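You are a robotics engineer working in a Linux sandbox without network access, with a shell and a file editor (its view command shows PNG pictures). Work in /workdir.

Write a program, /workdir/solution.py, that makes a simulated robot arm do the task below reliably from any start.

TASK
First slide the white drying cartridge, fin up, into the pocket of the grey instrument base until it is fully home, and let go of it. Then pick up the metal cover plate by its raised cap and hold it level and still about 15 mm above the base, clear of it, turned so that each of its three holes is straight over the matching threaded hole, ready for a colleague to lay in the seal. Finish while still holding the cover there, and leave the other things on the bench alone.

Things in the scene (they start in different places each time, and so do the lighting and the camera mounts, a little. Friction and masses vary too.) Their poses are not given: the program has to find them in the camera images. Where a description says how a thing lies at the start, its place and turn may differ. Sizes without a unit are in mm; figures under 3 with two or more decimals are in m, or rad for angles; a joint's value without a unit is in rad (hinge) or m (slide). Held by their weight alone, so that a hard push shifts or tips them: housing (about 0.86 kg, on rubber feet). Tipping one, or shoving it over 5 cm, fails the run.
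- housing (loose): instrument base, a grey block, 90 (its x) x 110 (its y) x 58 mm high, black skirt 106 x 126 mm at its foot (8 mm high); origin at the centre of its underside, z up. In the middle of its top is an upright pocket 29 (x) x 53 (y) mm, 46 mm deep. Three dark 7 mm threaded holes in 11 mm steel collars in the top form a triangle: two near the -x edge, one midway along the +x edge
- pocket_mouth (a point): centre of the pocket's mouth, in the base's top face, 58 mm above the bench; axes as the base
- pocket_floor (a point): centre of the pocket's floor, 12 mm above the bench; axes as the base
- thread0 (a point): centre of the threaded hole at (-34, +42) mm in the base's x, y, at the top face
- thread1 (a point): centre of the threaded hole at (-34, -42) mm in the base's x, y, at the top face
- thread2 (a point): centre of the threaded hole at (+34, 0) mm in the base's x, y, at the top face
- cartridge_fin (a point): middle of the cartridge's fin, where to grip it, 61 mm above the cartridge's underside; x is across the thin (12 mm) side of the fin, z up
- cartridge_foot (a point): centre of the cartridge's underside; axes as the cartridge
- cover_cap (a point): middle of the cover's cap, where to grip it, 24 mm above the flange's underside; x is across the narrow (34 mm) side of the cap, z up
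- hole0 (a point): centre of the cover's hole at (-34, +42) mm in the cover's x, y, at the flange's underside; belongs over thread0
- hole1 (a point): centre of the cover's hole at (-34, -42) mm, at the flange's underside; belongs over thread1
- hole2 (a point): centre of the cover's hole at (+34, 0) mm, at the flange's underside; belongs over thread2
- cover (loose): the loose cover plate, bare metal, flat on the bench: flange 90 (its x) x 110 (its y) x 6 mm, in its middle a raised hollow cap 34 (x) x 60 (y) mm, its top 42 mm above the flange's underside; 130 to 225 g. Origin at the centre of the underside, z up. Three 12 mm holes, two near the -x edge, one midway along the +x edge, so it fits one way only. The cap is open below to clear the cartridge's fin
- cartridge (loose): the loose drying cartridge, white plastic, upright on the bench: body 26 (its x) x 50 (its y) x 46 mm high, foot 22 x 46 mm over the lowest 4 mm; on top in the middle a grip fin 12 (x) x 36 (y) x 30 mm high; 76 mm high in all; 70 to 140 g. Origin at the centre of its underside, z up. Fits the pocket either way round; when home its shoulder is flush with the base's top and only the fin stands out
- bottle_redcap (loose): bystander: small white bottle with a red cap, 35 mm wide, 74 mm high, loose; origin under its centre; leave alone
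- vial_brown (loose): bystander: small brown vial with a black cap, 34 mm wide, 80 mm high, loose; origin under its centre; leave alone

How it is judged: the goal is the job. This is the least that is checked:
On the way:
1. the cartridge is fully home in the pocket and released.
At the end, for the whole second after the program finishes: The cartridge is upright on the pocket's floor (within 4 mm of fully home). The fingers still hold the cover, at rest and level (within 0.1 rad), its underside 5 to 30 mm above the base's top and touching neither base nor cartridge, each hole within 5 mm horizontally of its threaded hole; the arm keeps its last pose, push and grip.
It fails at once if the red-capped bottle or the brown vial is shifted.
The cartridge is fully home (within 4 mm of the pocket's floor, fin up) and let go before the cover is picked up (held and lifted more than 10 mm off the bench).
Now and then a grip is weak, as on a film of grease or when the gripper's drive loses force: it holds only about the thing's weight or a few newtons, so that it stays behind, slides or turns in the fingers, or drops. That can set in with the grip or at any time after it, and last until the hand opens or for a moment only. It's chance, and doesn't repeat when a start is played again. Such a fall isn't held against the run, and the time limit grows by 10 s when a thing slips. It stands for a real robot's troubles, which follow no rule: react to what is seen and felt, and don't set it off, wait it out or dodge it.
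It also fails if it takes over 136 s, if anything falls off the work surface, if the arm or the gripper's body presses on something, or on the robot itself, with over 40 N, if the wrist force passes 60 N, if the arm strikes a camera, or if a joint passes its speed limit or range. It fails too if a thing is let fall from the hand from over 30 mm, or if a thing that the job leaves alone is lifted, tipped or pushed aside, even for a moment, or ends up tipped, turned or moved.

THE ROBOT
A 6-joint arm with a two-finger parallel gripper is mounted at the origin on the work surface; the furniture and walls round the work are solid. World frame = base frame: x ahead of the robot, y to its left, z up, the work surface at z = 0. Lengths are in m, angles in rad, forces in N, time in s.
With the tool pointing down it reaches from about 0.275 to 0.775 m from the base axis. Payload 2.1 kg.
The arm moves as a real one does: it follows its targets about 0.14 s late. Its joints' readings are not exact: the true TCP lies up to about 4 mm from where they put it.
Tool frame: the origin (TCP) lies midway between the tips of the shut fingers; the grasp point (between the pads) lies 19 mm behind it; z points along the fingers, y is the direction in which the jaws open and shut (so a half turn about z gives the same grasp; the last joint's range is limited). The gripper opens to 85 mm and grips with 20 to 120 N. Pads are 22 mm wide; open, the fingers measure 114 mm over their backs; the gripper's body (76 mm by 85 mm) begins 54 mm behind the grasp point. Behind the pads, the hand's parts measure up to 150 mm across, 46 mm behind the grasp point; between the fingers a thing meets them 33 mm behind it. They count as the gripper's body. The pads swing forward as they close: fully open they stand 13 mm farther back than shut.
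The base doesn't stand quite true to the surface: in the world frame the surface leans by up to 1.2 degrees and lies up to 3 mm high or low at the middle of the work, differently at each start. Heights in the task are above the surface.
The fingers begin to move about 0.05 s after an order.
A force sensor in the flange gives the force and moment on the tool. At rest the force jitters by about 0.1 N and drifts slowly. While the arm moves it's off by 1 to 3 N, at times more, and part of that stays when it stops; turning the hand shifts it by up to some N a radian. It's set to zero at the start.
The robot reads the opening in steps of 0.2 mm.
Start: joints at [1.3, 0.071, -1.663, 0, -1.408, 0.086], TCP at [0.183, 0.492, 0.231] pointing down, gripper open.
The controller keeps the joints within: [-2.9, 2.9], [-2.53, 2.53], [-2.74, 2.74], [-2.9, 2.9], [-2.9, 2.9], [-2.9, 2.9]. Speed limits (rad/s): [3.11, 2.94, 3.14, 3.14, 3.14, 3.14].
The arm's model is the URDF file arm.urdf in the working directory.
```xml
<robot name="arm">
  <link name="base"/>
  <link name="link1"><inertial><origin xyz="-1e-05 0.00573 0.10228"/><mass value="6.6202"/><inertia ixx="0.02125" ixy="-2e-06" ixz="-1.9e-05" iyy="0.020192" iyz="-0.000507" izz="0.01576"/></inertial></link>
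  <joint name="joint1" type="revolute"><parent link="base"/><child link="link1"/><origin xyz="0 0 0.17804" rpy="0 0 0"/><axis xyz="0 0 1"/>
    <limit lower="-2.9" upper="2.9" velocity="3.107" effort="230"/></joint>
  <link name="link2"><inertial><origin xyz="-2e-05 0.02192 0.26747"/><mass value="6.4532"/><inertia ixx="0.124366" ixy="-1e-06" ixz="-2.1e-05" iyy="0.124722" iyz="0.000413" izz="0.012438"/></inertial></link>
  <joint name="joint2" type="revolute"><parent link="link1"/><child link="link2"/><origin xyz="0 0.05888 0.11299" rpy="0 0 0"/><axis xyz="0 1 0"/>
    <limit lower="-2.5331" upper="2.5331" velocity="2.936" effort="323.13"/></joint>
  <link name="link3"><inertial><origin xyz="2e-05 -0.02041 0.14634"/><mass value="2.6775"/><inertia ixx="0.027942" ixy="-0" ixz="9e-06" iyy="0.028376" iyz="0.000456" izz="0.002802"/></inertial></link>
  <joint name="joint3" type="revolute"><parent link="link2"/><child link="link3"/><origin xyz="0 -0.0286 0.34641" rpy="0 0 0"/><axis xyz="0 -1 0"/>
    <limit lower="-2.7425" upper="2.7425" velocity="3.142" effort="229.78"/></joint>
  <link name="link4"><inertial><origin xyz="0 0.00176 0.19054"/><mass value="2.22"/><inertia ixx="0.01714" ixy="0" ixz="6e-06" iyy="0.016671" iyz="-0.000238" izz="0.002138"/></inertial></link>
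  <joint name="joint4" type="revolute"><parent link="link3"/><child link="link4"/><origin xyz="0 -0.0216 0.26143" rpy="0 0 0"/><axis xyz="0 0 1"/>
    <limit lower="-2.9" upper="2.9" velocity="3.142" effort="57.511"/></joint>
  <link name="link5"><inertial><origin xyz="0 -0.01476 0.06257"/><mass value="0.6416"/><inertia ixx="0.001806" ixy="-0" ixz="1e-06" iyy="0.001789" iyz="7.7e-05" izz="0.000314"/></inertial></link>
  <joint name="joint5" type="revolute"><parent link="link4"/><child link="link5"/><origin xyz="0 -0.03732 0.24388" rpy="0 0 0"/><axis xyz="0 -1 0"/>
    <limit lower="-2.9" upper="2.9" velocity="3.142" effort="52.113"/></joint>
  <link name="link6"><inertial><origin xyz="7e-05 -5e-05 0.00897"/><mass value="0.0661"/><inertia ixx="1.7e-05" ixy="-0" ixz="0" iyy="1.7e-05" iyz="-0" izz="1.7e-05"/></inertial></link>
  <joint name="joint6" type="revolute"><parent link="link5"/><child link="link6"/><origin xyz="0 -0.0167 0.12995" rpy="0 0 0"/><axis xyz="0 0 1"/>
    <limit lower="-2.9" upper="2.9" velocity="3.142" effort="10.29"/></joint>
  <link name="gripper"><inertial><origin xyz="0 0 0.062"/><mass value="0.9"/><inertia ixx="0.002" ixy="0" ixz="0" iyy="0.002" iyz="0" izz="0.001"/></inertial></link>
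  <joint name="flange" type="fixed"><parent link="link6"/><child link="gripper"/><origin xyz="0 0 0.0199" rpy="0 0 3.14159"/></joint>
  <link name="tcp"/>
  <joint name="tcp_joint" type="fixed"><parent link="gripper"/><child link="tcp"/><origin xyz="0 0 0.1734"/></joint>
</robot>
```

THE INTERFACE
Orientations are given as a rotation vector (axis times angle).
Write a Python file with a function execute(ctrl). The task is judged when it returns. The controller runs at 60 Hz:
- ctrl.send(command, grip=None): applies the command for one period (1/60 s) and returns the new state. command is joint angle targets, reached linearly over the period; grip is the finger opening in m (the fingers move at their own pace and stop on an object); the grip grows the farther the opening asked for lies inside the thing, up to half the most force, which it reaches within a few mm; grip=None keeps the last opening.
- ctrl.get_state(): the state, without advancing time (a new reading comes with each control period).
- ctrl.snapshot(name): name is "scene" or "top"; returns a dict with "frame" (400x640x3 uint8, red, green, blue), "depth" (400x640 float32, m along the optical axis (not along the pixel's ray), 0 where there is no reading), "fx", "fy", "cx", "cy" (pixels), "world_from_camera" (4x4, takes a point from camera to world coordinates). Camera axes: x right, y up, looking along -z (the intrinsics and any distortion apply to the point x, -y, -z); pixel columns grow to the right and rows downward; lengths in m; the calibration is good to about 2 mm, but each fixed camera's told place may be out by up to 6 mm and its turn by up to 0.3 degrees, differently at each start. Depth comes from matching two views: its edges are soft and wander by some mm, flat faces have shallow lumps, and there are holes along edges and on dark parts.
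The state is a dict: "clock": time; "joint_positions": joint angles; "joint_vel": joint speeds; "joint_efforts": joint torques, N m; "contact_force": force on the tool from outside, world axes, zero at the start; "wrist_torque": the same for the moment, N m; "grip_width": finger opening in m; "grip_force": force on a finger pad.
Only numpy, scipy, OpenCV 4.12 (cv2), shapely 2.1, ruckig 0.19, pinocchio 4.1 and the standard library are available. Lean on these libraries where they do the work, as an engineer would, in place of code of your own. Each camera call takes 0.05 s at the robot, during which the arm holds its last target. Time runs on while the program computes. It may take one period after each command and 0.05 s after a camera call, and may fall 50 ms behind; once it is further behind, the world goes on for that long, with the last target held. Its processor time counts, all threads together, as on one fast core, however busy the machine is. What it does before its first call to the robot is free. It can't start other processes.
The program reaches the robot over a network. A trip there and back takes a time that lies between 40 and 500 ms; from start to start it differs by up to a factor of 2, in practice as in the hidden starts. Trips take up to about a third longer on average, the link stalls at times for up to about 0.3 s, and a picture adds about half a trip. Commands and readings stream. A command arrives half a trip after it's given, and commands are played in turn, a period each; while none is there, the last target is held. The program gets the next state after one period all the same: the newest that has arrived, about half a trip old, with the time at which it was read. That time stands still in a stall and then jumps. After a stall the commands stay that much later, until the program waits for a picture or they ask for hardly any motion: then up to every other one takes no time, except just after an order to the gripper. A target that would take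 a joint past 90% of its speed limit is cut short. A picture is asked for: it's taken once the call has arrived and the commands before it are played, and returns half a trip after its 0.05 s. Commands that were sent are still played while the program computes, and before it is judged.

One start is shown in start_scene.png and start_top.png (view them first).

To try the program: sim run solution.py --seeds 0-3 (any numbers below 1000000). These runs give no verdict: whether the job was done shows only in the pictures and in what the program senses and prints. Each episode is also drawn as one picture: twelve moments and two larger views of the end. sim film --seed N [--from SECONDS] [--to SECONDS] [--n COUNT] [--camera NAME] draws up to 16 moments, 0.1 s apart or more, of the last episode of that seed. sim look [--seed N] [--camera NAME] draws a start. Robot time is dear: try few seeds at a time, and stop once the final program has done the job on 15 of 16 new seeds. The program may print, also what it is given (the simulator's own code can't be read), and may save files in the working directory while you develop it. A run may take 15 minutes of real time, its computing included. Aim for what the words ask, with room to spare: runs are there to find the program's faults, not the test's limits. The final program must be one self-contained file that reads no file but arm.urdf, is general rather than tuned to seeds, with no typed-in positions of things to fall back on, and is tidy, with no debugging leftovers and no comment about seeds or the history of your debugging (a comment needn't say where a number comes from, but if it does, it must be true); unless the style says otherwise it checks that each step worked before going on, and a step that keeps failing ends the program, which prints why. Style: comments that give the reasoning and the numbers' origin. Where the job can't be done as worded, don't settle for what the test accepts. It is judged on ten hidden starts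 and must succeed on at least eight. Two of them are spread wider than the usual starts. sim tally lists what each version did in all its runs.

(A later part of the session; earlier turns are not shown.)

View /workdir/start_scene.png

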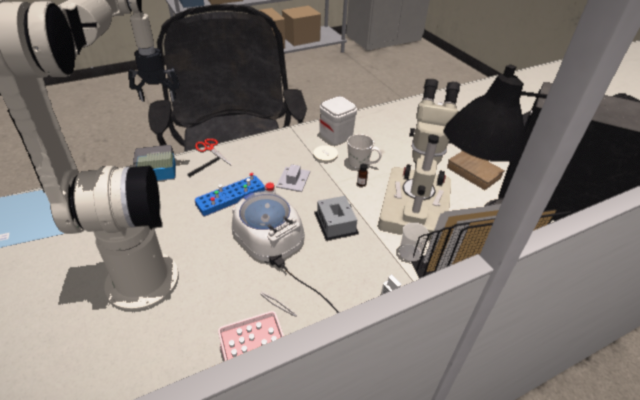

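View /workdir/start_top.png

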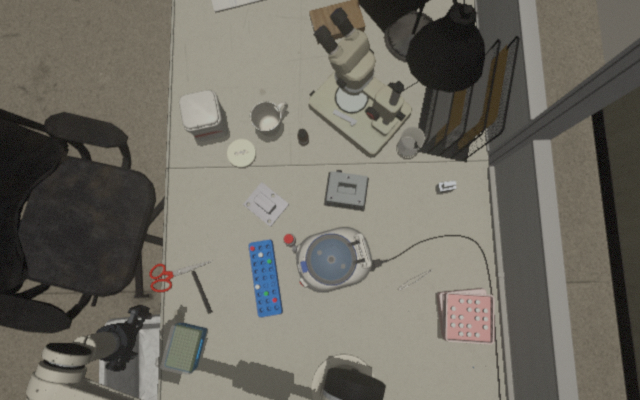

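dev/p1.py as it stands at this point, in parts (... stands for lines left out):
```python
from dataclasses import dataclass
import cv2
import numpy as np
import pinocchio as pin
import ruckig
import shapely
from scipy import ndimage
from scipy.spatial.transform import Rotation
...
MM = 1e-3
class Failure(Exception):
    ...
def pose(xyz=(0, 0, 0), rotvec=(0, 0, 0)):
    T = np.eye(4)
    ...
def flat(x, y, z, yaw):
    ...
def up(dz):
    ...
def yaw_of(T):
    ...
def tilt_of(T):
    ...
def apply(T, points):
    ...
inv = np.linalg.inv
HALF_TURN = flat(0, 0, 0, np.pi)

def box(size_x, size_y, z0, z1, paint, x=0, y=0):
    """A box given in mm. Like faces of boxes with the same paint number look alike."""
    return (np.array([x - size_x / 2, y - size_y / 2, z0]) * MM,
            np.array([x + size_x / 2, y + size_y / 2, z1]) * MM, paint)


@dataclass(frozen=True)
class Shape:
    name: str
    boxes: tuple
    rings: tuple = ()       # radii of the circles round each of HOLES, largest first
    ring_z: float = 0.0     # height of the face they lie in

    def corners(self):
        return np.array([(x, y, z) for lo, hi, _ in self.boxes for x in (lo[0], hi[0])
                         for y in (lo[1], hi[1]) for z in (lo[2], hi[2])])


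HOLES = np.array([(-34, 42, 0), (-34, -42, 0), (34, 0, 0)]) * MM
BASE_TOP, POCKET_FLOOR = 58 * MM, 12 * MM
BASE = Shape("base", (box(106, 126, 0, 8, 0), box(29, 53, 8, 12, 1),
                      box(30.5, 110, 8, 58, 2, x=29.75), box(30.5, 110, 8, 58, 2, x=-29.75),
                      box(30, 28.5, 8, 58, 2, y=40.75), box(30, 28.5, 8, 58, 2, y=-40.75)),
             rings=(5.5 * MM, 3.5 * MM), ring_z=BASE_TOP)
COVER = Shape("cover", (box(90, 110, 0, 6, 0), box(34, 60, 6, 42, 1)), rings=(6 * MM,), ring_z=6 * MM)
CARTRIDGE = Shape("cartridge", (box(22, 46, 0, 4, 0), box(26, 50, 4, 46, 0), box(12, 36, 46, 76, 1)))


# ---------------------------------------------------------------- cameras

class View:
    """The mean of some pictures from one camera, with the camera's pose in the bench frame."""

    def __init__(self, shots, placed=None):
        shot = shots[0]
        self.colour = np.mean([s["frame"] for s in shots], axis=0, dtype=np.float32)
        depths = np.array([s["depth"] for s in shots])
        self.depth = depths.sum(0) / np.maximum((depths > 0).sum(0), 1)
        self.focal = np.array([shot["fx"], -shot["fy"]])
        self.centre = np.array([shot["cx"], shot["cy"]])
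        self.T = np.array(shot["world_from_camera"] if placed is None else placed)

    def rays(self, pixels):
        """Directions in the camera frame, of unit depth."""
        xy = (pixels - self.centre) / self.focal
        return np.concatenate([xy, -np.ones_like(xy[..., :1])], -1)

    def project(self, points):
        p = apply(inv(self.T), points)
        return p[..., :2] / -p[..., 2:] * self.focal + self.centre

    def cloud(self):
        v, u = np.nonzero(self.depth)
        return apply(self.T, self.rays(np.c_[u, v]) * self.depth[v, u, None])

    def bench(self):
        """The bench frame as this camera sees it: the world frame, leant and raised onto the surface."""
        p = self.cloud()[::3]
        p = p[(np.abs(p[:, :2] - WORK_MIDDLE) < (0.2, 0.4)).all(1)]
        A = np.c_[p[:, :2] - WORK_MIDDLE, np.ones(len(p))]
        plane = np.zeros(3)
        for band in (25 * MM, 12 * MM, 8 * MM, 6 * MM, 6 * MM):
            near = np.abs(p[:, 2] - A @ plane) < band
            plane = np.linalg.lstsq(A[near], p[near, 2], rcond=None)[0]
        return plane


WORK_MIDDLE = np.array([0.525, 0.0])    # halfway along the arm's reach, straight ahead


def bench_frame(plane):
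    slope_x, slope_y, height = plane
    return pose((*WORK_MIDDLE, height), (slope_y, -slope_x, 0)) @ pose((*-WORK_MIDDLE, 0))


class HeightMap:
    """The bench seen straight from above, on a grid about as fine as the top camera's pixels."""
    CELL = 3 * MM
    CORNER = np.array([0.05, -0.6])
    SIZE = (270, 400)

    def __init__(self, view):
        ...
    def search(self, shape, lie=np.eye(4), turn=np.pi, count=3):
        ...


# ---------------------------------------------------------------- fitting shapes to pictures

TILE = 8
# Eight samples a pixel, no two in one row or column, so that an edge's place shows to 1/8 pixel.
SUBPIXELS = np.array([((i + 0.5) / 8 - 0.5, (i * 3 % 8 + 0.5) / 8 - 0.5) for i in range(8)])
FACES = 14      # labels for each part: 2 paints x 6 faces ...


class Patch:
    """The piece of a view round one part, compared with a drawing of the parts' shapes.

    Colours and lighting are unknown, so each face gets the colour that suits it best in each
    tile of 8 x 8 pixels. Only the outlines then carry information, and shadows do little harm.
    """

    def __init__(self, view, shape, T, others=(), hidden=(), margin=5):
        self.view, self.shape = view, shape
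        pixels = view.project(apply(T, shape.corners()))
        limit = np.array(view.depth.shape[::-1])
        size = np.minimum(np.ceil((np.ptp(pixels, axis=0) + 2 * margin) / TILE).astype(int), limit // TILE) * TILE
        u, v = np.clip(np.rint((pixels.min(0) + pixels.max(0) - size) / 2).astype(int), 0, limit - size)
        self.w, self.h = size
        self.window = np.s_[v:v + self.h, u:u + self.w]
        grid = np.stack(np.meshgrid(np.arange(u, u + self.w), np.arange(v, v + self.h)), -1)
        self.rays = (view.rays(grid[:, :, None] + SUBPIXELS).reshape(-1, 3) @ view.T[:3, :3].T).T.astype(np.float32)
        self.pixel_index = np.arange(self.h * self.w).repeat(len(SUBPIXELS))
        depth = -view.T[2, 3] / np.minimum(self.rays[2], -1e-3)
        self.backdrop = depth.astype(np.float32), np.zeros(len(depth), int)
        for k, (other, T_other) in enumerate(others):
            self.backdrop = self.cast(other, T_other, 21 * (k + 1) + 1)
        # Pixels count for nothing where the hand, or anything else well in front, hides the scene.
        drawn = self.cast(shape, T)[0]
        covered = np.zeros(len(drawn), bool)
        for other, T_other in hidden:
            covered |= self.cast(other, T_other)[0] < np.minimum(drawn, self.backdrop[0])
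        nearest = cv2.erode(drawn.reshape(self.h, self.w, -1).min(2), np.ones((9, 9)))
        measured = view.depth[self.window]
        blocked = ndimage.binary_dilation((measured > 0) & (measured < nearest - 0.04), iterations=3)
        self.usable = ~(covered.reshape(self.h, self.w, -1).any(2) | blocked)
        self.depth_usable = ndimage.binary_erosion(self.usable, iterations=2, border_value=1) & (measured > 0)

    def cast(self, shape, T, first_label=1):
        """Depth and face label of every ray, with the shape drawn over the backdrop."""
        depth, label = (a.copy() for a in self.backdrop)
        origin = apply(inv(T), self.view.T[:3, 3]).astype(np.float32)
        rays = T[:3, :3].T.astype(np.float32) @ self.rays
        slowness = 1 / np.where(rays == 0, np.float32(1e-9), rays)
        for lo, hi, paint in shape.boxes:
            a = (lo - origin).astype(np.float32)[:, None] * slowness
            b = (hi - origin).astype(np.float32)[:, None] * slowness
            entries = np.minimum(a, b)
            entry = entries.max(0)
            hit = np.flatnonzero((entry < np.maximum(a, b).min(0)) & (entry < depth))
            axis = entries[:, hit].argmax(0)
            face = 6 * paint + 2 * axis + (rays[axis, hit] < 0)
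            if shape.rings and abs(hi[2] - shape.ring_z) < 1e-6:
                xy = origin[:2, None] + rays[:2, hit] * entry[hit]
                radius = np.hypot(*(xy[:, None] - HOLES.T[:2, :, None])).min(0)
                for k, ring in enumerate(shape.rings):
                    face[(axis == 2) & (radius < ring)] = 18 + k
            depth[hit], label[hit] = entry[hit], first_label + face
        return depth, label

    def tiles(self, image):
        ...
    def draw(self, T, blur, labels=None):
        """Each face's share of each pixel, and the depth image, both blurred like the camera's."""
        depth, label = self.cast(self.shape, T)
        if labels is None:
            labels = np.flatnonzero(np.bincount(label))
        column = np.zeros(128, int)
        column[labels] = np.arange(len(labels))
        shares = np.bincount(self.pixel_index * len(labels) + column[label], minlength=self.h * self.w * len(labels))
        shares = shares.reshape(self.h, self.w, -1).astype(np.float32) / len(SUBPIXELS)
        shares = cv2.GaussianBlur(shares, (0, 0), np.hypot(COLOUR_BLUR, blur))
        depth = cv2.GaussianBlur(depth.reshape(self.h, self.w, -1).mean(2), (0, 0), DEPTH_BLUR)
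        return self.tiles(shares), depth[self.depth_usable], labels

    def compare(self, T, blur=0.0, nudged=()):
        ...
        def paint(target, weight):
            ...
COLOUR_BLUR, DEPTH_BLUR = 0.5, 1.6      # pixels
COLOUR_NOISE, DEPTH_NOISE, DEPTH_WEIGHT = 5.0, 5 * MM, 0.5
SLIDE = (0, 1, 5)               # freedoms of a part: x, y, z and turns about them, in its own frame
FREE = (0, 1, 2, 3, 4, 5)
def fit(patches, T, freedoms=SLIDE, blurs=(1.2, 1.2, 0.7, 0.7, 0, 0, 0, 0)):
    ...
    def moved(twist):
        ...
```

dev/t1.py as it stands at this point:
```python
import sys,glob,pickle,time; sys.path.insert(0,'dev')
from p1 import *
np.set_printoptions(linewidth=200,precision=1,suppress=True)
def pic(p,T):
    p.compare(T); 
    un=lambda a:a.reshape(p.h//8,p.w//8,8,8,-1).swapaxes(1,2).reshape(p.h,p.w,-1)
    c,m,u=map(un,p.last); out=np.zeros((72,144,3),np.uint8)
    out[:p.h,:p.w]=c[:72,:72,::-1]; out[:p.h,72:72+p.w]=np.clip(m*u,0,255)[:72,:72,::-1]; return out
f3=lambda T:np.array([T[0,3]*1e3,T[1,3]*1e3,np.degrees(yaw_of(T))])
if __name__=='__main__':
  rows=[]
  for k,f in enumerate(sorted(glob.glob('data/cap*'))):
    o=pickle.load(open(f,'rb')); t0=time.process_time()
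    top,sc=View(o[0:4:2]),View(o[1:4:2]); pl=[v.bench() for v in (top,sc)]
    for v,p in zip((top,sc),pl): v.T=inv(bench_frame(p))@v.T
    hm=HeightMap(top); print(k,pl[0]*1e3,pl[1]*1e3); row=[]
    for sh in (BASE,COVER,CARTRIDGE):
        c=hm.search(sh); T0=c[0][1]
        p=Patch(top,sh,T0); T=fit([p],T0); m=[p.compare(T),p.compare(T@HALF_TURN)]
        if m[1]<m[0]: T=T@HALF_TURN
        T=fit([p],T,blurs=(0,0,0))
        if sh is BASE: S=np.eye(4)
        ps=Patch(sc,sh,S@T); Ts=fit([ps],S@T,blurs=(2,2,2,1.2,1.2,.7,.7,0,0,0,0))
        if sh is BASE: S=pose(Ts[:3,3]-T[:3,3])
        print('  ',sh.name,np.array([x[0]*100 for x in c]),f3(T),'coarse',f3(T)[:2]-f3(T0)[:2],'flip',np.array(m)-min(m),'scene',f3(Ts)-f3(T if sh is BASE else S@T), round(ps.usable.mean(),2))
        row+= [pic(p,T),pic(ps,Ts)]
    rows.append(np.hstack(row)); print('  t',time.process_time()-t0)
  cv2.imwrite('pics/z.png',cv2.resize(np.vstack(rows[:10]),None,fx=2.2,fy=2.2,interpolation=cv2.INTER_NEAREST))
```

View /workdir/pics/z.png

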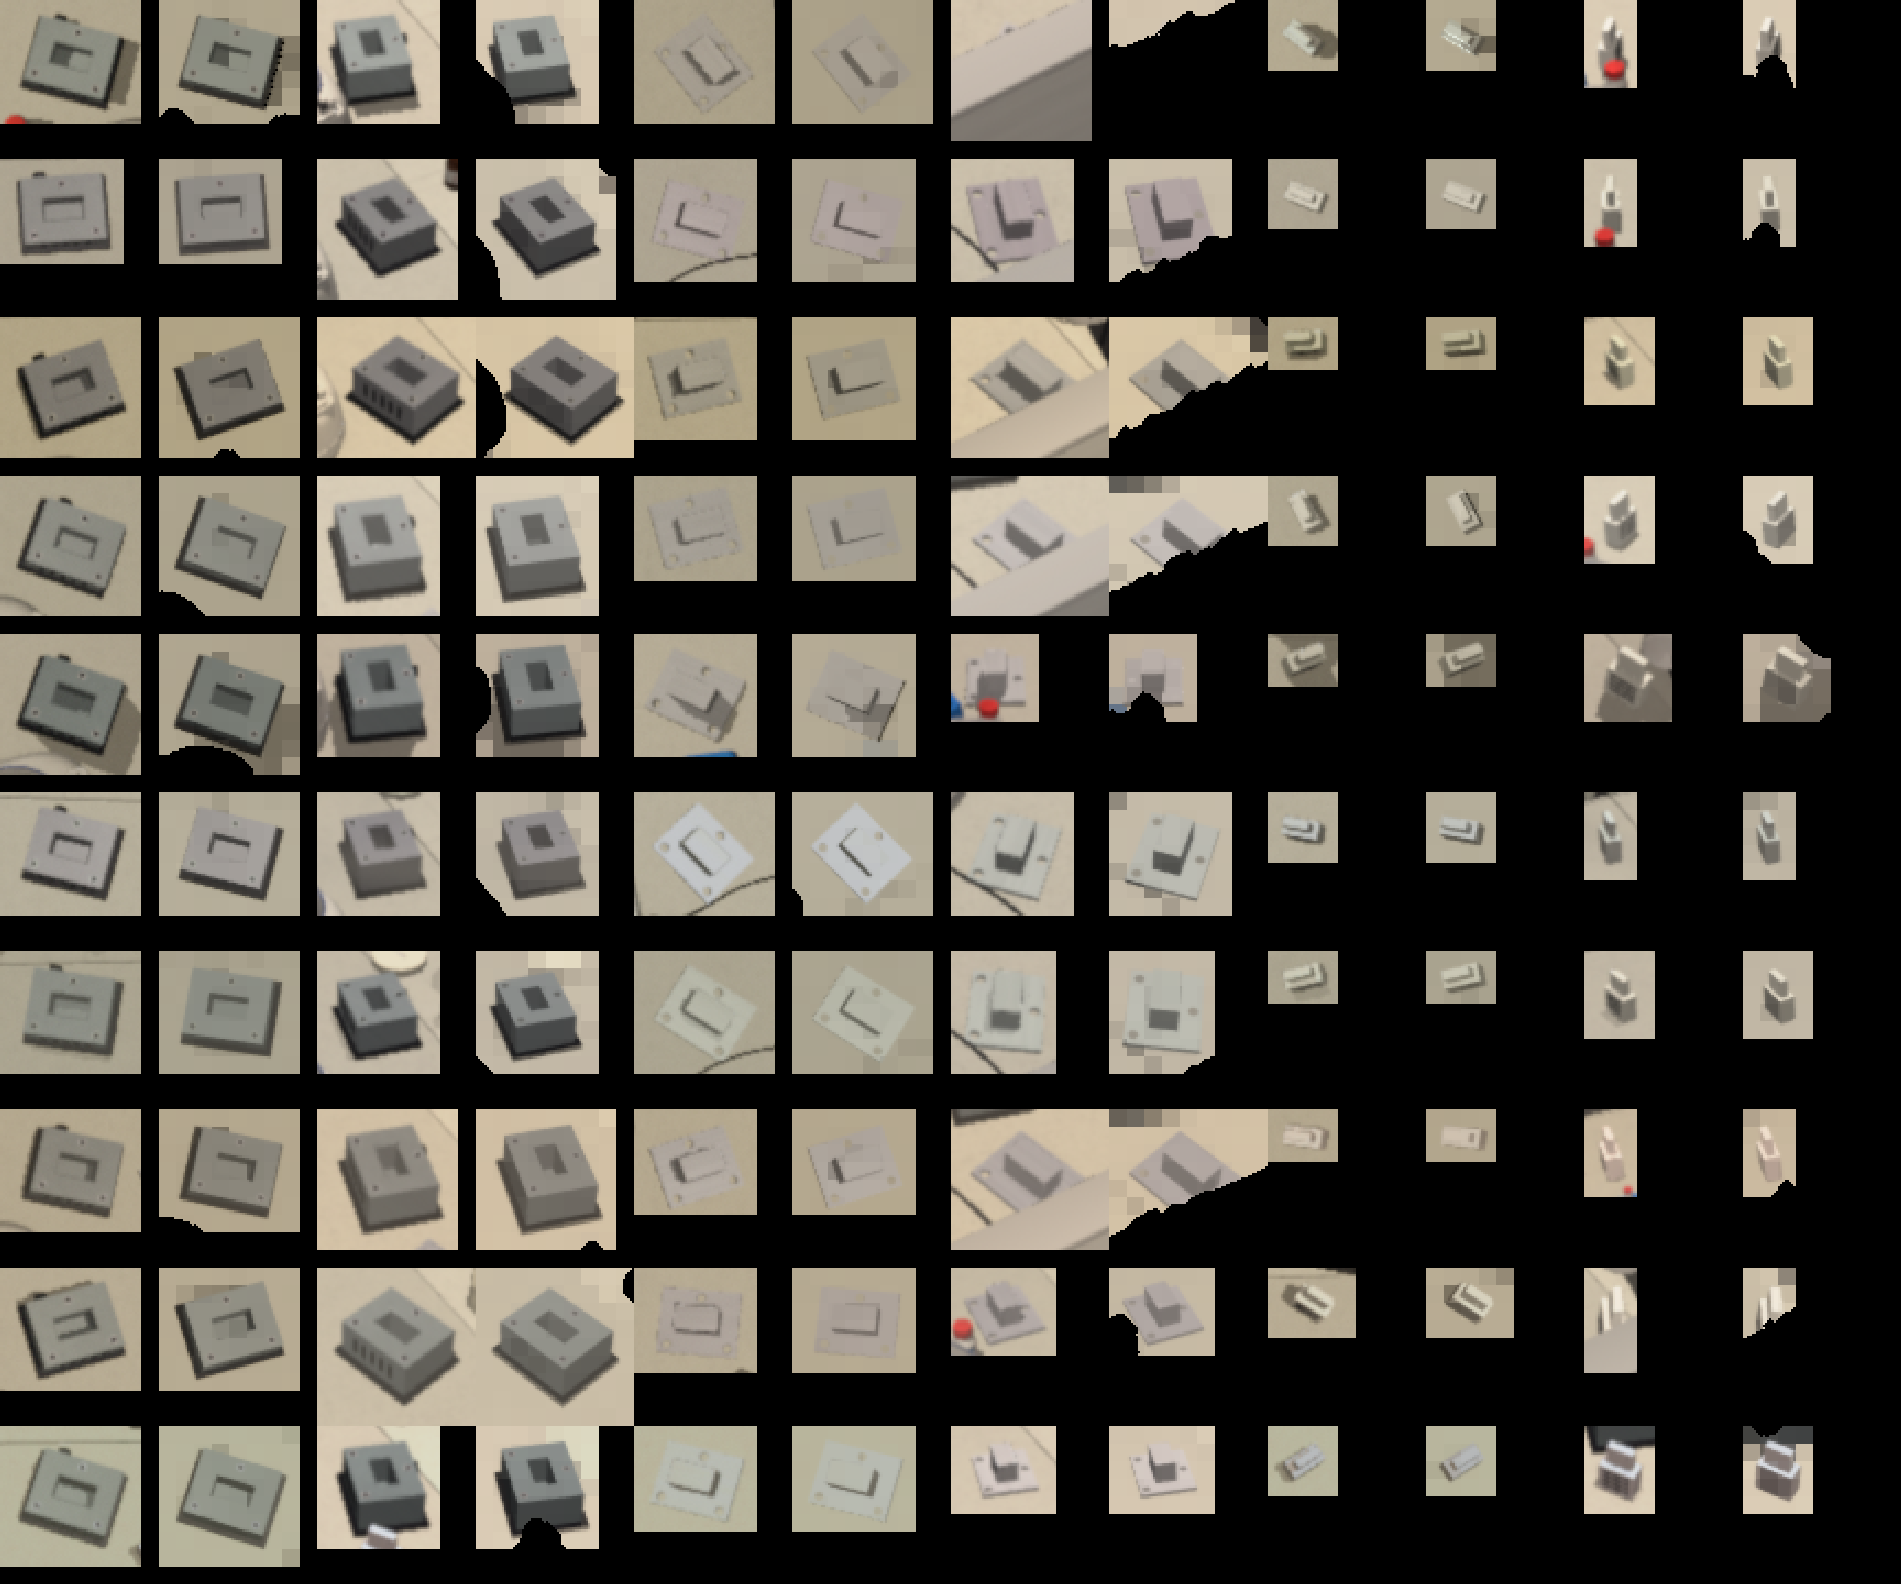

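```bash
cd /workdir; python - <<'E'
s=open('dev/p1.py').read()
a=s.index('@dataclass(frozen=True)'); b=s.index('# ---------------------------------------------------------------- cameras')
s=s[:a]+'''HOLES = np.array([(-34, 42, 0), (-34, -42, 0), (34, 0, 0)]) * MM
BASE_TOP, POCKET_FLOOR = 58 * MM, 12 * MM
LABELS = 20     # kinds of surface on one shape: 3 paints x 6 faces, and 2 for the holes


@dataclass(frozen=True)
class Shape:
    name: str
    boxes: tuple
    hole_z: float = -1.0    # height of the face that HOLES lie in
    rings: tuple = ()       # radii of the circles that mark a blind hole, largest first
    bore: float = 0.0       # radius of a hole that goes right through

    def corners(self):
        return np.array([(x, y, z) for lo, hi, _ in self.boxes for x in (lo[0], hi[0])
                         for y in (lo[1], hi[1]) for z in (lo[2], hi[2])])

    def trace(self, T, origins, rays):
        """Distance (inf for a miss) and kind of surface where rays (3 x n, or 3 x 1) meet the shape at pose T."""
        R = T[:3, :3].T.astype(np.float32)
        origins, rays = R @ (origins - T[:3, 3:]).astype(np.float32), R @ rays.astype(np.float32)
        slowness = 1 / np.where(rays == 0, np.float32(1e-9), rays)
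        origins, rays = np.broadcast_arrays(origins, rays)
        distance, label = np.full(rays.shape[1], np.inf, np.float32), np.zeros(rays.shape[1], int)

        def from_hole(which, t):
            xy = origins[:2, which] + rays[:2, which] * t[which]
            return np.sqrt(((xy[:, None] - HOLES.T[:2, :, None].astype(np.float32)) ** 2).sum(0).min(0))

        for lo, hi, paint in self.boxes:
            a, b = ((side[:, None].astype(np.float32) - origins) * slowness for side in (lo, hi))
            entries = np.minimum(a, b)
            entry, leave = entries.max(0), np.maximum(a, b).min(0)
            hit = np.flatnonzero((entry < leave) & (leave > 0) & (entry < distance))
            axis = entries[:, hit].argmax(0)
            face = 6 * paint + 2 * axis + (rays[axis, hit] < 0)
            if abs(hi[2] - self.hole_z) < 1e-6:
                radius = from_hole(hit, entry)
                for k, ring in enumerate(self.rings):
                    face[(axis == 2) & (radius < ring)] = 18 + k
                if self.bore:
                    face[radius < self.bore] = 18
                    solid = np.maximum(radius, from_hole(hit, leave)) > self.bore
                    hit, face = hit[solid], face[solid]
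            distance[hit], label[hit] = entry[hit], face
        return distance, label


BASE = Shape("base", (box(106, 126, 0, 8, 0), box(29, 53, 8, 12, 1),
                      box(30.5, 110, 8, 58, 2, x=29.75), box(30.5, 110, 8, 58, 2, x=-29.75),
                      box(30, 28.5, 8, 58, 2, y=40.75), box(30, 28.5, 8, 58, 2, y=-40.75)),
             hole_z=BASE_TOP, rings=(5.5 * MM, 3.5 * MM))
COVER = Shape("cover", (box(90, 110, 0, 6, 0), box(34, 60, 6, 42, 1)), hole_z=6 * MM, bore=6 * MM)
CARTRIDGE = Shape("cartridge", (box(22, 46, 0, 4, 0), box(26, 50, 4, 46, 0), box(12, 36, 46, 76, 1)))


'''+s[b:]
s=s.replace("FACES = 14      # labels for each part: 2 paints x 6 faces ...\n","")
s=s.replace("others=(), hidden=(), margin=5):\n        self.view, self.shape = view, shape","others=(), hidden=(), light=None, margin=5):\n        self.view, self.shape, self.others, self.light = view, shape, others, light\n        self.eye = view.T[:3, 3:].astype(np.float32)")
s=s.replace("self.cast(other, T_other, 21 * (k + 1) + 1)","self.cast(other, T_other, 1 + LABELS * (k + 1))")
s=s.replace("covered |= self.cast(other, T_other)[0] < np.minimum(drawn, self.backdrop[0])","covered |= other.trace(T_other, self.eye, self.rays)[0] < drawn")
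a=s.index('        depth, label = (a.copy()'); b=s.index('    def tiles')
s=s[:a]+'''        depth, label = shape.trace(T, self.eye, self.rays)
        front = depth < self.backdrop[0]
        return np.where(front, depth, self.backdrop[0]), np.where(front, first_label + label, self.backdrop[1])

'''+s[b:]
s=s.replace('''        if labels is None:
''','''        if self.light is not None:
            # Only level faces get shadows drawn on them: upright ones are dim anyway.
            level = np.flatnonzero((label == 0) | ((label - 1) % LABELS % 6 == 5))
            spots = self.eye + self.rays[:, level] * (depth[level] - np.float32(0.1 * MM))
            shaded = np.zeros(len(level), bool)
            for shape, T_shape in [(self.shape, T), *self.others]:
                shaded |= shape.trace(T_shape, spots, np.r_[self.light, 1][:, None])[0] < np.inf
            label[level[shaded]] += 64
        if labels is None:
''')
s+='''

def find_light(patches_and_poses):
    """The direction to the lamp, as run in x and y for a unit of rise, that best explains the shadows."""
    def misfit(light):
        for patch, _ in patches_and_poses:
            patch.light = light
        return sum(patch.compare(T) for patch, T in patches_and_poses)

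    around = np.array([(np.cos(a), np.sin(a)) for a in np.arange(8) * np.pi / 4])
    light = min([np.zeros(2), *(0.4 * around), *(0.9 * around)], key=misfit)
    for step in (0.3, 0.2, 0.1, 0.05):
        light = min([light, *(light + step * around[::2])], key=misfit)
    misfit(light)
    return light
'''
open('dev/p1.py','w').write(s)
s=open('dev/t1.py').read()
s=s.replace("p=Patch(top,sh,T0); T=fit([p],T0);","p=Patch(top,sh,T0,light=None if sh is BASE else L); T=fit([p],T0)\n        if sh is BASE: L=find_light([(Patch(top,sh,T,margin=10),T)]); p.light=L; print('   light',L.round(2)*100)\n        if sh is COVER: print('   light',find_light([(Patch(top,sh,T),T)])*100)\n       ")
s=s.replace("ps=Patch(sc,sh,S@T);","ps=Patch(sc,sh,S@T,light=L);").replace("rows[:10]","rows[:5]+rows[11:]")
open('dev/t1.py','w').write(s)
E
OMP_NUM_THREADS=1 python dev/t1.py
```

View /workdir/pics/z.png

```text
0 [ 5.5 15.3  4.8] [ 3.6 17.2 -2.2]
   light [ 5. 50.]
   base [ 3.  41.7 43. ] [547.4  73.8 -16.5] coarse [-0.6 -1.2] flip [138.3   0. ] scene [-6.2  5.9  0.1] 0.89
   light [ 0. 55.]
   cover [ 5.7 38.6 42. ] [ 535.4 -352.   -55. ] coarse [-0.6  2. ] flip [112.1   0. ] scene [ 1.4 -1.5  0.9] 0.16
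   cartridge [ 5.5 16.4 16.7] [489.2 244.  143.4] coarse [-1.8 -2. ] flip [0. 0.] scene [-1.2  0.5 -0.7] 0.76
  t 3.6583772529999994
1 [17.   2.3  0.9] [19.2  4.  -4.7]
   light [-74.  69.]
   base [ 3.9 40.8 41.3] [576.7  42.8   3.2] coarse [-1.3 -2.2] flip [  0.  106.9] scene [-0.4  4.  -0.4] 0.93
   light [83.6 78.6]
   cover [ 3.5 34.2 35.5] [ 477.7 -256.2  -16.8] coarse [ 1.7 -1.2] flip [105.7   0. ] scene [ 0.4  0.2 -0.6] 0.81
   cartridge [ 5.8 11.5 14.6] [506.  239.8 158. ] coarse [-3.  -3.2] flip [0. 0.] scene [-0.6  0.1  3.8] 0.86
  t 3.5005827810000003
2 [-18.7   1.7   2.7] [-11.7   0.9   1. ]
   light [-74.  69.]
   base [ 2.1 37.5 41.8] [549.4 -20.3  17.9] coarse [-1.6  0.7] flip [ 0.  93.7] scene [ 6.9 -8.7 -0.2] 0.9
   light [ 23.3 -18.3]
   cover [ 5.2 31.5 37.5] [ 569.6 -281.3   12.2] coarse [0.6 0.7] flip [  0.  156.6] scene [ 0.9 -0.8 -0.6] 0.57
   cartridge [ 6.3  9.9 21.1] [586.1 354.4   4. ] coarse [ 2.1 -2.6] flip [0. 0.] scene [-0.1 -0.  -3.2] 1.0
  t 3.739286719
3 [-0.7 12.  10.4] [-6.6 13.6  6.8]
   light [-28.  13.]
   base [ 2.2 38.4 44. ] [ 531.1 -111.8  -19.8] coarse [-1.9 -0.8] flip [126.4   0. ] scene [-4.2 -1.2  0.1] 1.0
   light [18.3 -8.3]
   cover [ 9.7 34.5 40.8] [ 515.8 -279.6   13.5] coarse [ 0.8 -0.6] flip [  0.  101.2] scene [ 0.5 -1.7  0. ] 0.56
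   cartridge [ 2.3 17.5 18.8] [513.8 219.  115.7] coarse [-1.2 -3. ] flip [0. 0.] scene [1.1 1.2 3.2] 0.92
  t 3.6756597159999984
4 [ 3.7 -6.2 -9.6] [ 2.3 -7.6 -6.6]
   light [69. 64.]
   base [ 2.4 37.2 42.6] [520.2 -49.9 -18.9] coarse [-0.8  1.1] flip [76.9  0. ] scene [ 1.1  1.2 -0.1] 0.95
   light [63.6 63.6]
   cover [ 4.  32.9 38.4] [499.3 262.8 -24.7] coarse [2.3 1.8] flip [429.9   0. ] scene [-0.5 -1.7 -0. ] 0.88
   cartridge [ 6.  14.8 20.8] [ 614.9 -254.3   22.4] coarse [0.9 0.7] flip [0. 0.] scene [-0.1  0.2 -2.2] 0.92
  t 3.4178378659999993
5 [16.1 -8.4  3.8] [ 14.9 -12.7  -2.9]
   light [-64.  89.]
   base [ 3.5 41.7 42.5] [578.7 133.7 -13.2] coarse [ 0.7 -1.3] flip [111.7   0. ] scene [ 3.1 -3.9  0.1] 0.96
   light [-10.  85.]
   cover [ 5.2 32.6 36. ] [ 451.9 -174.4  -45. ] coarse [2.9 2.6] flip [426.1   0. ] scene [ 0.2 -2.2  0.3] 1.0
   cartridge [ 5.9 14.6 20.9] [587.2 372.9 170.9] coarse [-2.8  0.9] flip [0. 0.] scene [-1.   0.1 -0.5] 1.0
  t 3.6241409010000005
6 [-11.2   4.7  -4.3] [-11.3   3.9   4.3]
   light [28.  8.]
   base [ 3.4 41.2 45.1] [593.7 166.2  -9.7] coarse [ 0.7 -1.8] flip [91.3  0. ] scene [-7.6 -5.8 -0.7] 0.99
   light [83.6 53.6]
   cover [ 4.7 29.6 38.4] [ 480.1 -217.9  -33.7] coarse [1.1 1.1] flip [338.7   0. ] scene [ 0.8  2.9 -0.1] 0.97
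   cartridge [ 4.  12.1 16. ] [538.3 338.7  12.6] coarse [-0.7 -3.3] flip [0. 0.] scene [ 0.7 -2.2 -4.9] 1.0
  t 3.4299139160000003
7 [-13.6  11.4   1.8] [-14.   10.7   5.8]
   light [-35. -10.]
   base [ 3.9 38.8 43.6] [ 529.5 -113.9  -14.3] coarse [-0.5  0.1] flip [62.9  0. ] scene [ 3.2  0.8 -0. ] 0.99
   light [ -8.3 -18.3]
   cover [ 4.5 31.2 37.6] [ 502.  -272.7   16.3] coarse [-4.   0.3] flip [  0. 201.] scene [-0.3 -1.  -0.4] 0.64
   cartridge [ 3.4 15.3 16.7] [414.6 370.9 171.1] coarse [-1.4 -4.1] flip [0. 0.] scene [-0.2 -0.1  1.5] 0.94
  t 3.522439000000002
8 [ 6.6 -9.3 -0.1] [10.9 -5.2  0.9]
   light [-28. -18.]
   base [ 3.3 38.  45.9] [ 544.9 -115.2   14.6] coarse [-0.1  1.8] flip [  0.  114.2] scene [ 1.1  0.6 -0.2] 0.99
   light [-28.3 -18.3]
   cover [ 4.4 35.7 42. ] [552.2 198.3  -5.9] coarse [-1.8 -2.7] flip [96.1  0. ] scene [-0.3  0.4 -0.4] 0.88
   cartridge [ 8.7 14.3 17.6] [ 614.7 -309.8  144. ] coarse [0.7 2.2] flip [0. 0.] scene [-1.  -1.5  1.2] 0.53
  t 3.4696710300000007
9 [-1.  17.9  2.9] [ 5.  18.6 -3. ]
   light [ -0. -20.]
   base [ 2.8 34.6 42.9] [576.7 -10.4 -18.2] coarse [-1.3 -1.4] flip [66.9  0. ] scene [ 3.4 -5.5 -0.4] 0.93
   light [ -0. -90.]
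   cover [ 5.1 33.  38.2] [568.3 342.3 -14.6] coarse [-0.7  0.3] flip [202.3   0. ] scene [ 1.5  2.  -0.5] 1.0
   cartridge [ 2.8 14.7 18.4] [ 507.7 -121.2   32.4] coarse [ 1.7 -1.2] flip [0. 0.] scene [-0.9 -0.  -2.2] 0.96
  t 3.2615321250000022
10 [ 0.8 16.1 -0.3] [ 3.5 15.6 -0.1]
   light [-40.  35.]
   base [ 3.8 35.4 46. ] [569.8  15.9  -5.4] coarse [0.8 0.9] flip [106.2   0. ] scene [6.1 1.7 0. ] 0.93
   light [ 0. 35.]
   cover [ 4.7 36.7 43.6] [481.1 282.3  21.8] coarse [2.1 0.3] flip [  0.  111.7] scene [-1.2 -0.3  0.3] 0.85
   cartridge [ 5.6  9.  15.4] [ 442.4 -394.9  177.7] coarse [-0.6  1.1] flip [0. 0.] scene [0. 0. 0.] 0.0
  t 3.442938628999997
11 [ -3.1 -11.9   7.3] [-1.4 -6.1 -1. ]
   light [-59. -64.]
   base [ 2.8 35.6 43.2] [577.4 -39.2  -6. ] coarse [-0.6 -0.2] flip [ 0.  84.3] scene [ 9.6 10.8 -0.4] 1.0
   light [ 10. -15.]
   cover [ 6.4 34.3 45.6] [ 507.6 -220.2   38.7] coarse [ 1.6 -1.2] flip [  0.  206.8] scene [-0.7 -1.3 -0.1] 0.95
   cartridge [ 3.7 11.6 17.8] [482.9 202.9  28. ] coarse [-2.1 -1.1] flip [0. 0.] scene [ 0.2  0.6 -3.1] 0.78
  t 3.450483603000002
12 [13.7  7.1 -2.5] [16.9  7.3  2.2]
   light [-23.  38.]
   base [ 3.  39.1 42.2] [573.8  51.  -16.8] coarse [-1.2 -0. ] flip [104.6   0. ] scene [ 1.9 -8.4 -0.5] 0.94
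   light [-20.   5.]
   cover [ 5.5 29.1 39.3] [508.1 340.4  22.4] coarse [ 2.1 -1.6] flip [  0.  168.1] scene [ 0.5 -0.3 -0.4] 0.98
   cartridge [ 3.8 11.7 20.2] [ 415.7 -332.3   10.1] coarse [-0.3  0.7] flip [0. 0.] scene [-1.1 -0.5  0.5] 0.37
  t 3.3889452199999965
13 [11.5 11.8 -5.6] [ 8.9  8.8 -1.4]
   light [-23.  28.]
   base [ 2.7 42.  43.1] [539.4 152.3 -17.6] coarse [ 0.4 -0.7] flip [68.3  0. ] scene [-12.3  -8.5  -0.5] 0.89
   light [-23.3  18.3]
   cover [ 6.3 34.4 40.1] [550.2 335.2  -0.2] coarse [-0.8 -3.8] flip [  0.  121.3] scene [ 0.1 -1.2 -1.1] 0.84
   cartridge [ 5.5 12.2 18. ] [ 527.4 -129.   170.3] coarse [ 0.4 -0. ] flip [0. 0.] scene [-0.5 -0.4 -1.3] 1.0
  t 3.1044603930000036
14 [  8.4 -16.4   6.8] [ 14.4 -12.6   4.3]
   light [-40. -65.]
   base [ 2.6 36.2 43.7] [587.6  59.9   0.9] coarse [ 0.6 -0.1] flip [ 0.  69.9] scene [3.3 1.2 0.1] 0.94
   light [-43.6 -83.6]
   cover [ 4.7 33.1 37.8] [487.6 259.8  38.9] coarse [ 2.6 -1.2] flip [  0.  151.2] scene [-0.2 -2.2  2.7] 0.83
   cartridge [ 6.  14.7 17.2] [ 401.3 -326.   137.7] coarse [0.3 1. ] flip [0. 0.] scene [-1.6  4.7 -2.5] 0.44
  t 3.297770532999998
15 [-17.3  -5.2   7.2] [-14.3  -4.7   9.2]
   light [ 35. -40.]
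   base [ 2.4 43.4 43.4] [565.2  37.4 -16.6] coarse [-0.8  1.4] flip [69.7  0. ] scene [-3.3 -2.4 -0. ] 0.93
   light [ -0. -35.]
   cover [ 6.  27.3 40.3] [543.9 327.6 -43.6] coarse [-1.1 -5.4] flip [104.9   0. ] scene [-1.   0.5 -0.6] 0.95
   cartridge [ 4.5 11.1 16.6] [ 587.4 -267.7   -1.5] coarse [ 0.4 -0.7] flip [0. 0.] scene [ 0.9 -0.8 -1.6] 0.9
  t 3.390997440999996
```

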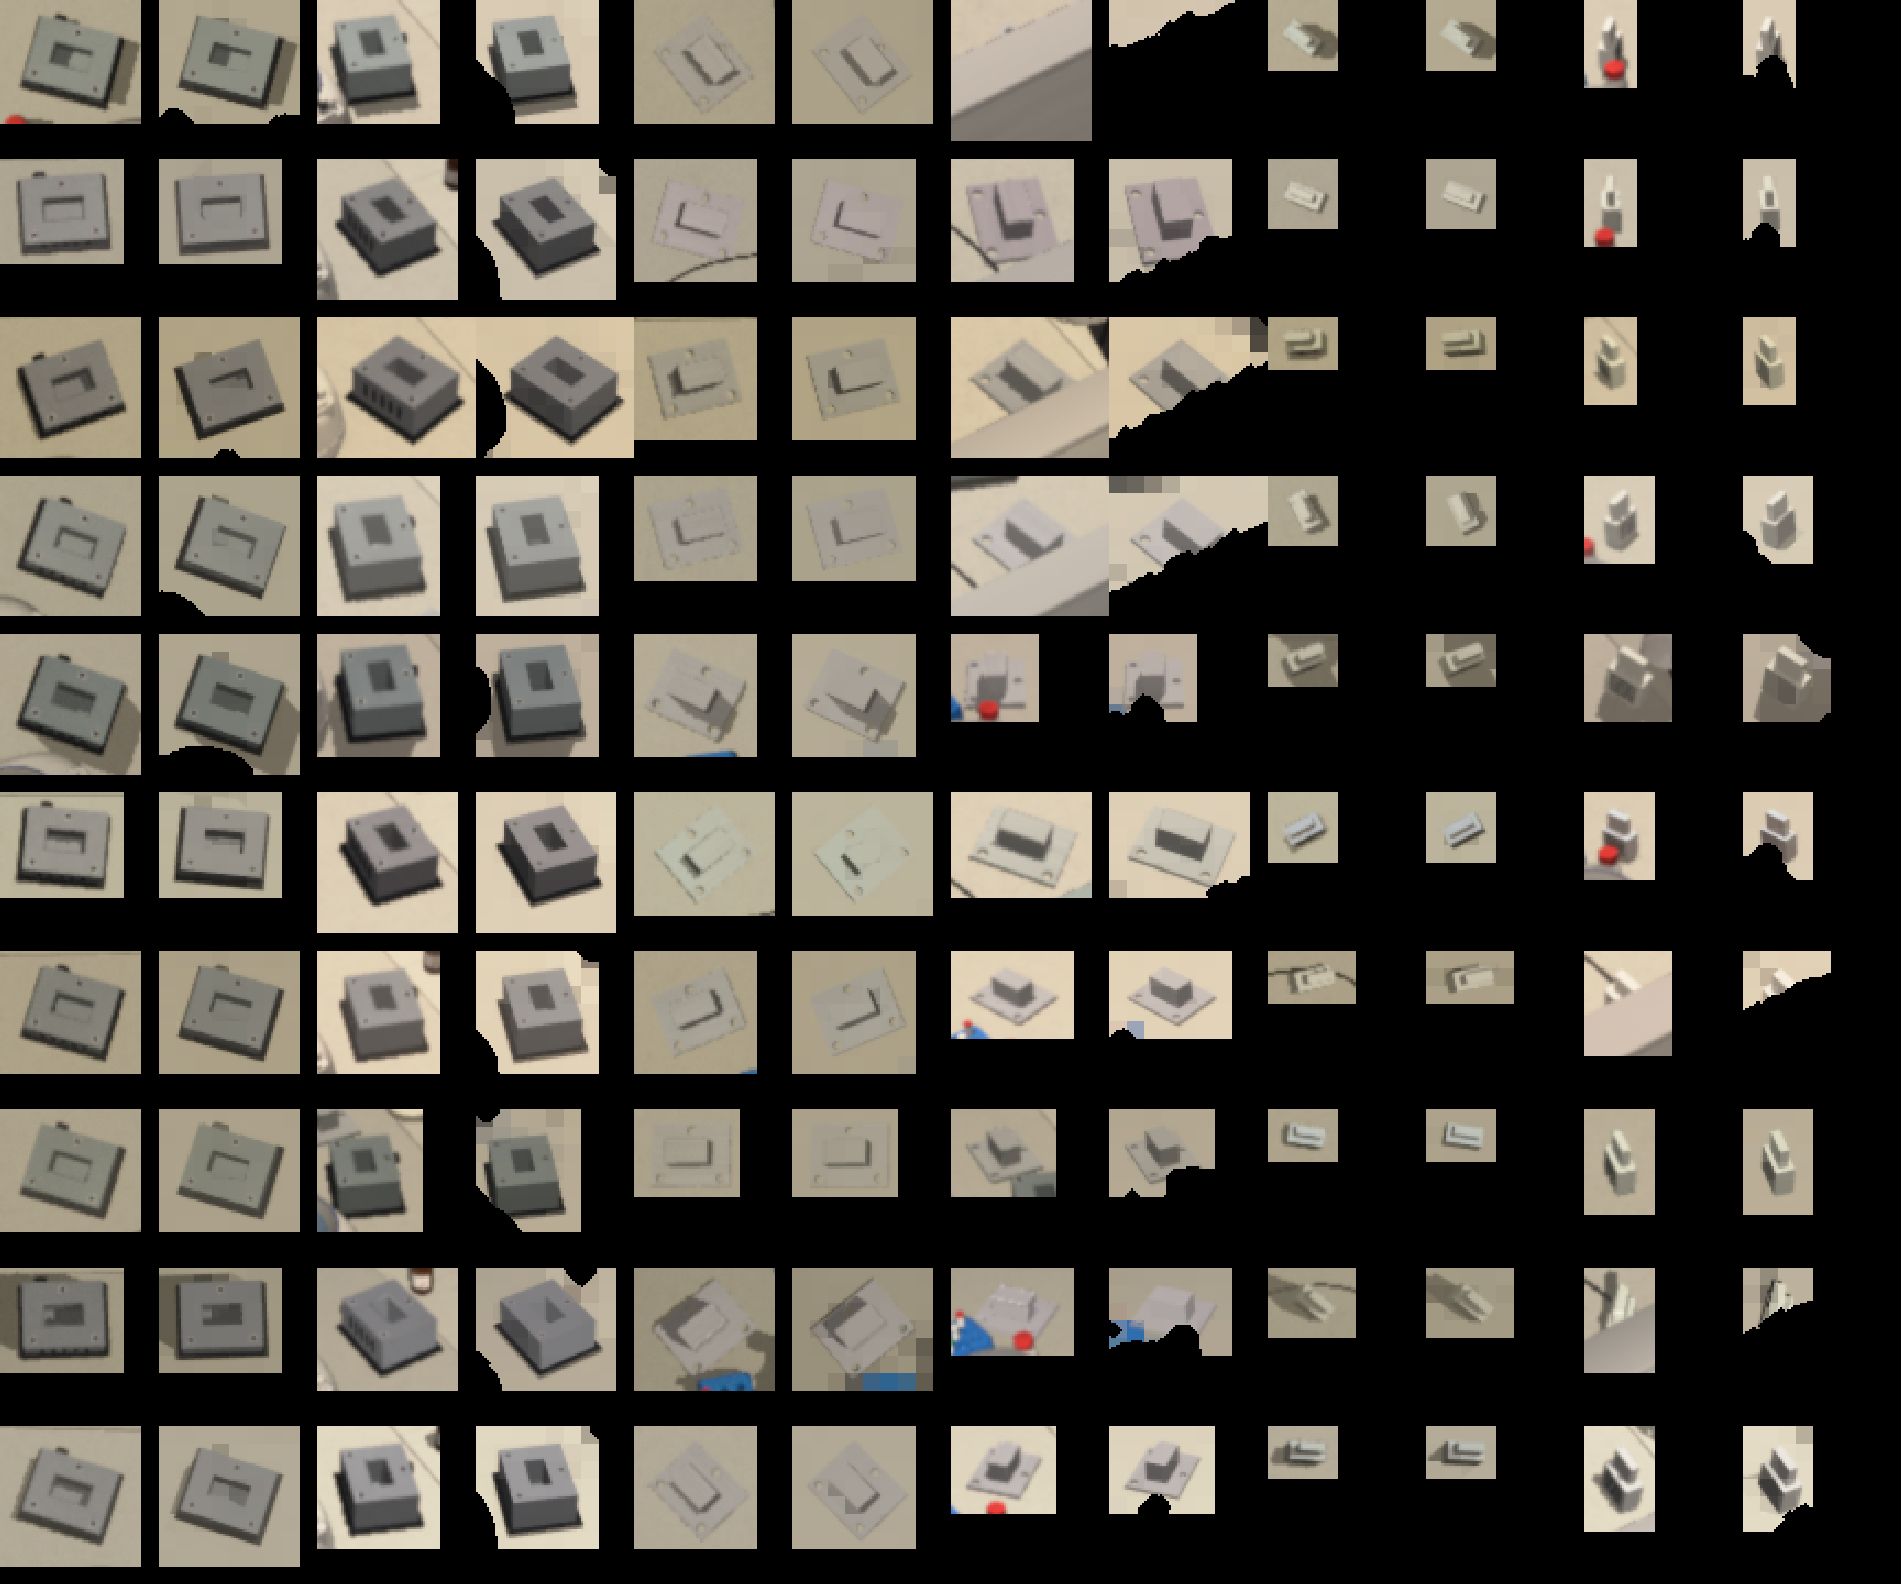

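```bash
cd /workdir; cat > dev/p2.py <<'E'
PERIOD = 1/60
class Robot:
    def __init__(self, ctrl):
        self.ctrl=ctrl; self.model=pin.buildModelFromUrdf("arm.urdf"); self.data=self.model.createData(); self.tcp=self.model.getFrameId("tcp")
        self.state=ctrl.get_state(); self.q=np.array(self.state["joint_positions"]); self.bench=np.eye(4); self.log=[]; self.tag=''
    def fk(self,q):
        pin.framesForwardKinematics(self.model,self.data,q); return inv(self.bench)@self.data.oMf[self.tcp].homogeneous
    def ik(self,T,q):
        goal=pin.SE3(self.bench@T)
        for _ in range(20):
            J=pin.computeFrameJacobian(self.model,self.data,q,self.tcp); pin.framesForwardKinematics(self.model,self.data,q)
            e=pin.log(self.data.oMf[self.tcp].actInv(goal)).vector
            if np.abs(e).max()<1e-6: break
            q=q+np.linalg.solve(J,e)
        return q
    def send(self,q,grip=None):
        self.q=q; self.state=self.ctrl.send(q,grip); self.log.append((self.tag,self.fk(q),self.fk(self.state['joint_positions']),dict(self.state)))
    def wait(self,t,grip=None):
        for _ in range(int(t*60)): self.send(self.q,grip)
    def move(self,T,v=0.25):
        T0=self.fk(self.q); d=T[:3,3]-T0[:3,3]; r=pin.log3(T[:3,:3]@T0[:3,:3].T)
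        L=max(np.linalg.norm(d),np.linalg.norm(r)*0.2,1e-6)
        i=ruckig.InputParameter(1); i.current_position=[0]; i.target_position=[L]; i.max_velocity=[v]; i.max_acceleration=[0.6]; i.max_jerk=[4]
        tr=ruckig.Trajectory(1); ruckig.Ruckig(1).calculate(i,tr)
        for t in np.arange(PERIOD,tr.duration+PERIOD,PERIOD):
            s=tr.at_time(min(t,tr.duration))[0][0]/L; P=np.eye(4); P[:3,:3]=pin.exp3(r*s)@T0[:3,:3]; P[:3,3]=T0[:3,3]+d*s
            self.send(self.ik(P,self.q))
DOWN=np.array([[0,1,0,0],[1,0,0,0],[0,0,-1,0],[0,0,0,1.]])
def execute(ctrl):
    import pickle,time
    r=Robot(ctrl); o=[ctrl.snapshot(n) for n in ('top','scene','top')]
    top,sc=View(o[::2]),View(o[1:2]); pl=[v.bench() for v in (top,sc)]
    for v,p in zip((top,sc),pl): v.T=inv(bench_frame(p))@v.T
    pm=np.mean(pl,0); pm[2]*=.33; r.bench=bench_frame(pm)
    hm=HeightMap(top); P={}
    for sh in (BASE,COVER,CARTRIDGE):
        T=hm.search(sh)[0][1]; p=Patch(top,sh,T); T=fit([p],T); P[sh.name]=min([T,T@HALF_TURN],key=p.compare)
    B=P['base']; Bs=fit([Patch(sc,BASE,B)],B,blurs=(2,2,2,1.2,1.2,.7,.7,0,0,0,0)); d=(Bs-B)[:3,3]/2
    for k in P: P[k]=pose(d)@P[k]
    top.T=pose(d)@top.T; sc.T=pose(-d)@sc.T; B=P['base']; C=P['cartridge']; V=P['cover']
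    if C[0,0]<0: C=C@HALF_TURN
    print(r.fk(r.q).round(2),d)
    shots={}
    def snap(k):
        r.wait(1); shots[k]=(ctrl.snapshot('scene'),ctrl.snapshot('top'),r.fk(r.state['joint_positions'])); 
    G=up(.055)@DOWN
    r.tag='travel'; r.wait(.1,.045); r.move(C@up(.11)@G); r.move(C@G,.08); r.wait(1); r.tag='close'; r.wait(1.5,0.0); r.tag='lift'; r.move(C@up(.095)@G,.1)
    r.move(B@up(.095)@G); r.move(B@up(.068)@G); snap('hover')
    X=B@pose((0,.03,0)); r.move(X@up(.063)@G); r.wait(1); r.tag='touch'; f0=r.state['contact_force'][2]; z=.063
    while z>.053 and r.state['contact_force'][2]-f0<5: z-=.0015/60; r.send(r.ik(X@up(z)@G,r.q))
    r.wait(1); r.tag='back'; r.move(X@up(.068)@G,.02); r.move(B@up(.063)@G);r.wait(1); r.tag='ins';f0=r.state['contact_force'][2]; z=.063
    while z>.008 and r.state['contact_force'][2]-f0<5: z-=(.002 if z>.05 or z<.016 else .01)/60; r.send(r.ik(B@up(z)@G,r.q))
    r.wait(1); r.tag='open'; r.wait(1,.045); r.move(B@up(.11)@G); snap('home')
    G=up(.016)@DOWN; r.tag='travel'; r.wait(.1,.06); r.move(V@up(.15)@G); r.move(V@G,.1); r.wait(1); r.tag='close2'; r.wait(1.5,0); r.tag='carry'; r.move(V@up(.11)@G,.1); r.move(B@up(.11)@G); snap('chigh'); r.move(B@up(.10)@G); snap('cover')
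    pickle.dump(dict(log=r.log,shots=shots,o=o,P=P,top=top.T,sc=sc.T),open('data/exp_%d.pkl'%(time.time()*1e6),'wb'))
E
cat dev/p1.py dev/p2.py > dev/exp.py; sim run dev/exp.py --seeds 1-2
```

```text
seed 1: ran (51.23 s, 2.1 s of it while the program computed)
  peaks (forces smoothed over 0.04 s; joint_speed as a share of its limit): {'wrist_N': 19.02, 'joint_speed': 0.22}
  printed:
    [[ 0.35  0.94  0.02  0.18]
     [ 0.94 -0.35 -0.    0.49]
     [ 0.    0.02 -1.    0.22]
     [ 0.    0.    0.    1.  ]] [ 0.00350325 -0.0044324   0.        ]
seed 2: ran (56.13 s, 1.93 s of it while the program computed)
  peaks (forces smoothed over 0.04 s; joint_speed as a share of its limit): {'wrist_N': 13.57, 'joint_speed': 0.25}
  printed:
    [[ 0.35  0.94 -0.    0.18]
     [ 0.94 -0.35 -0.02  0.5 ]
     [-0.02  0.   -1.    0.22]
     [ 0.    0.    0.    1.  ]] [-0.00318073  0.00318417  0.        ]
seed 1 drawn, picture: /workdir/pics/film_18_1.png
seed 2 drawn, picture: /workdir/pics/film_18_2.png
2 run
```

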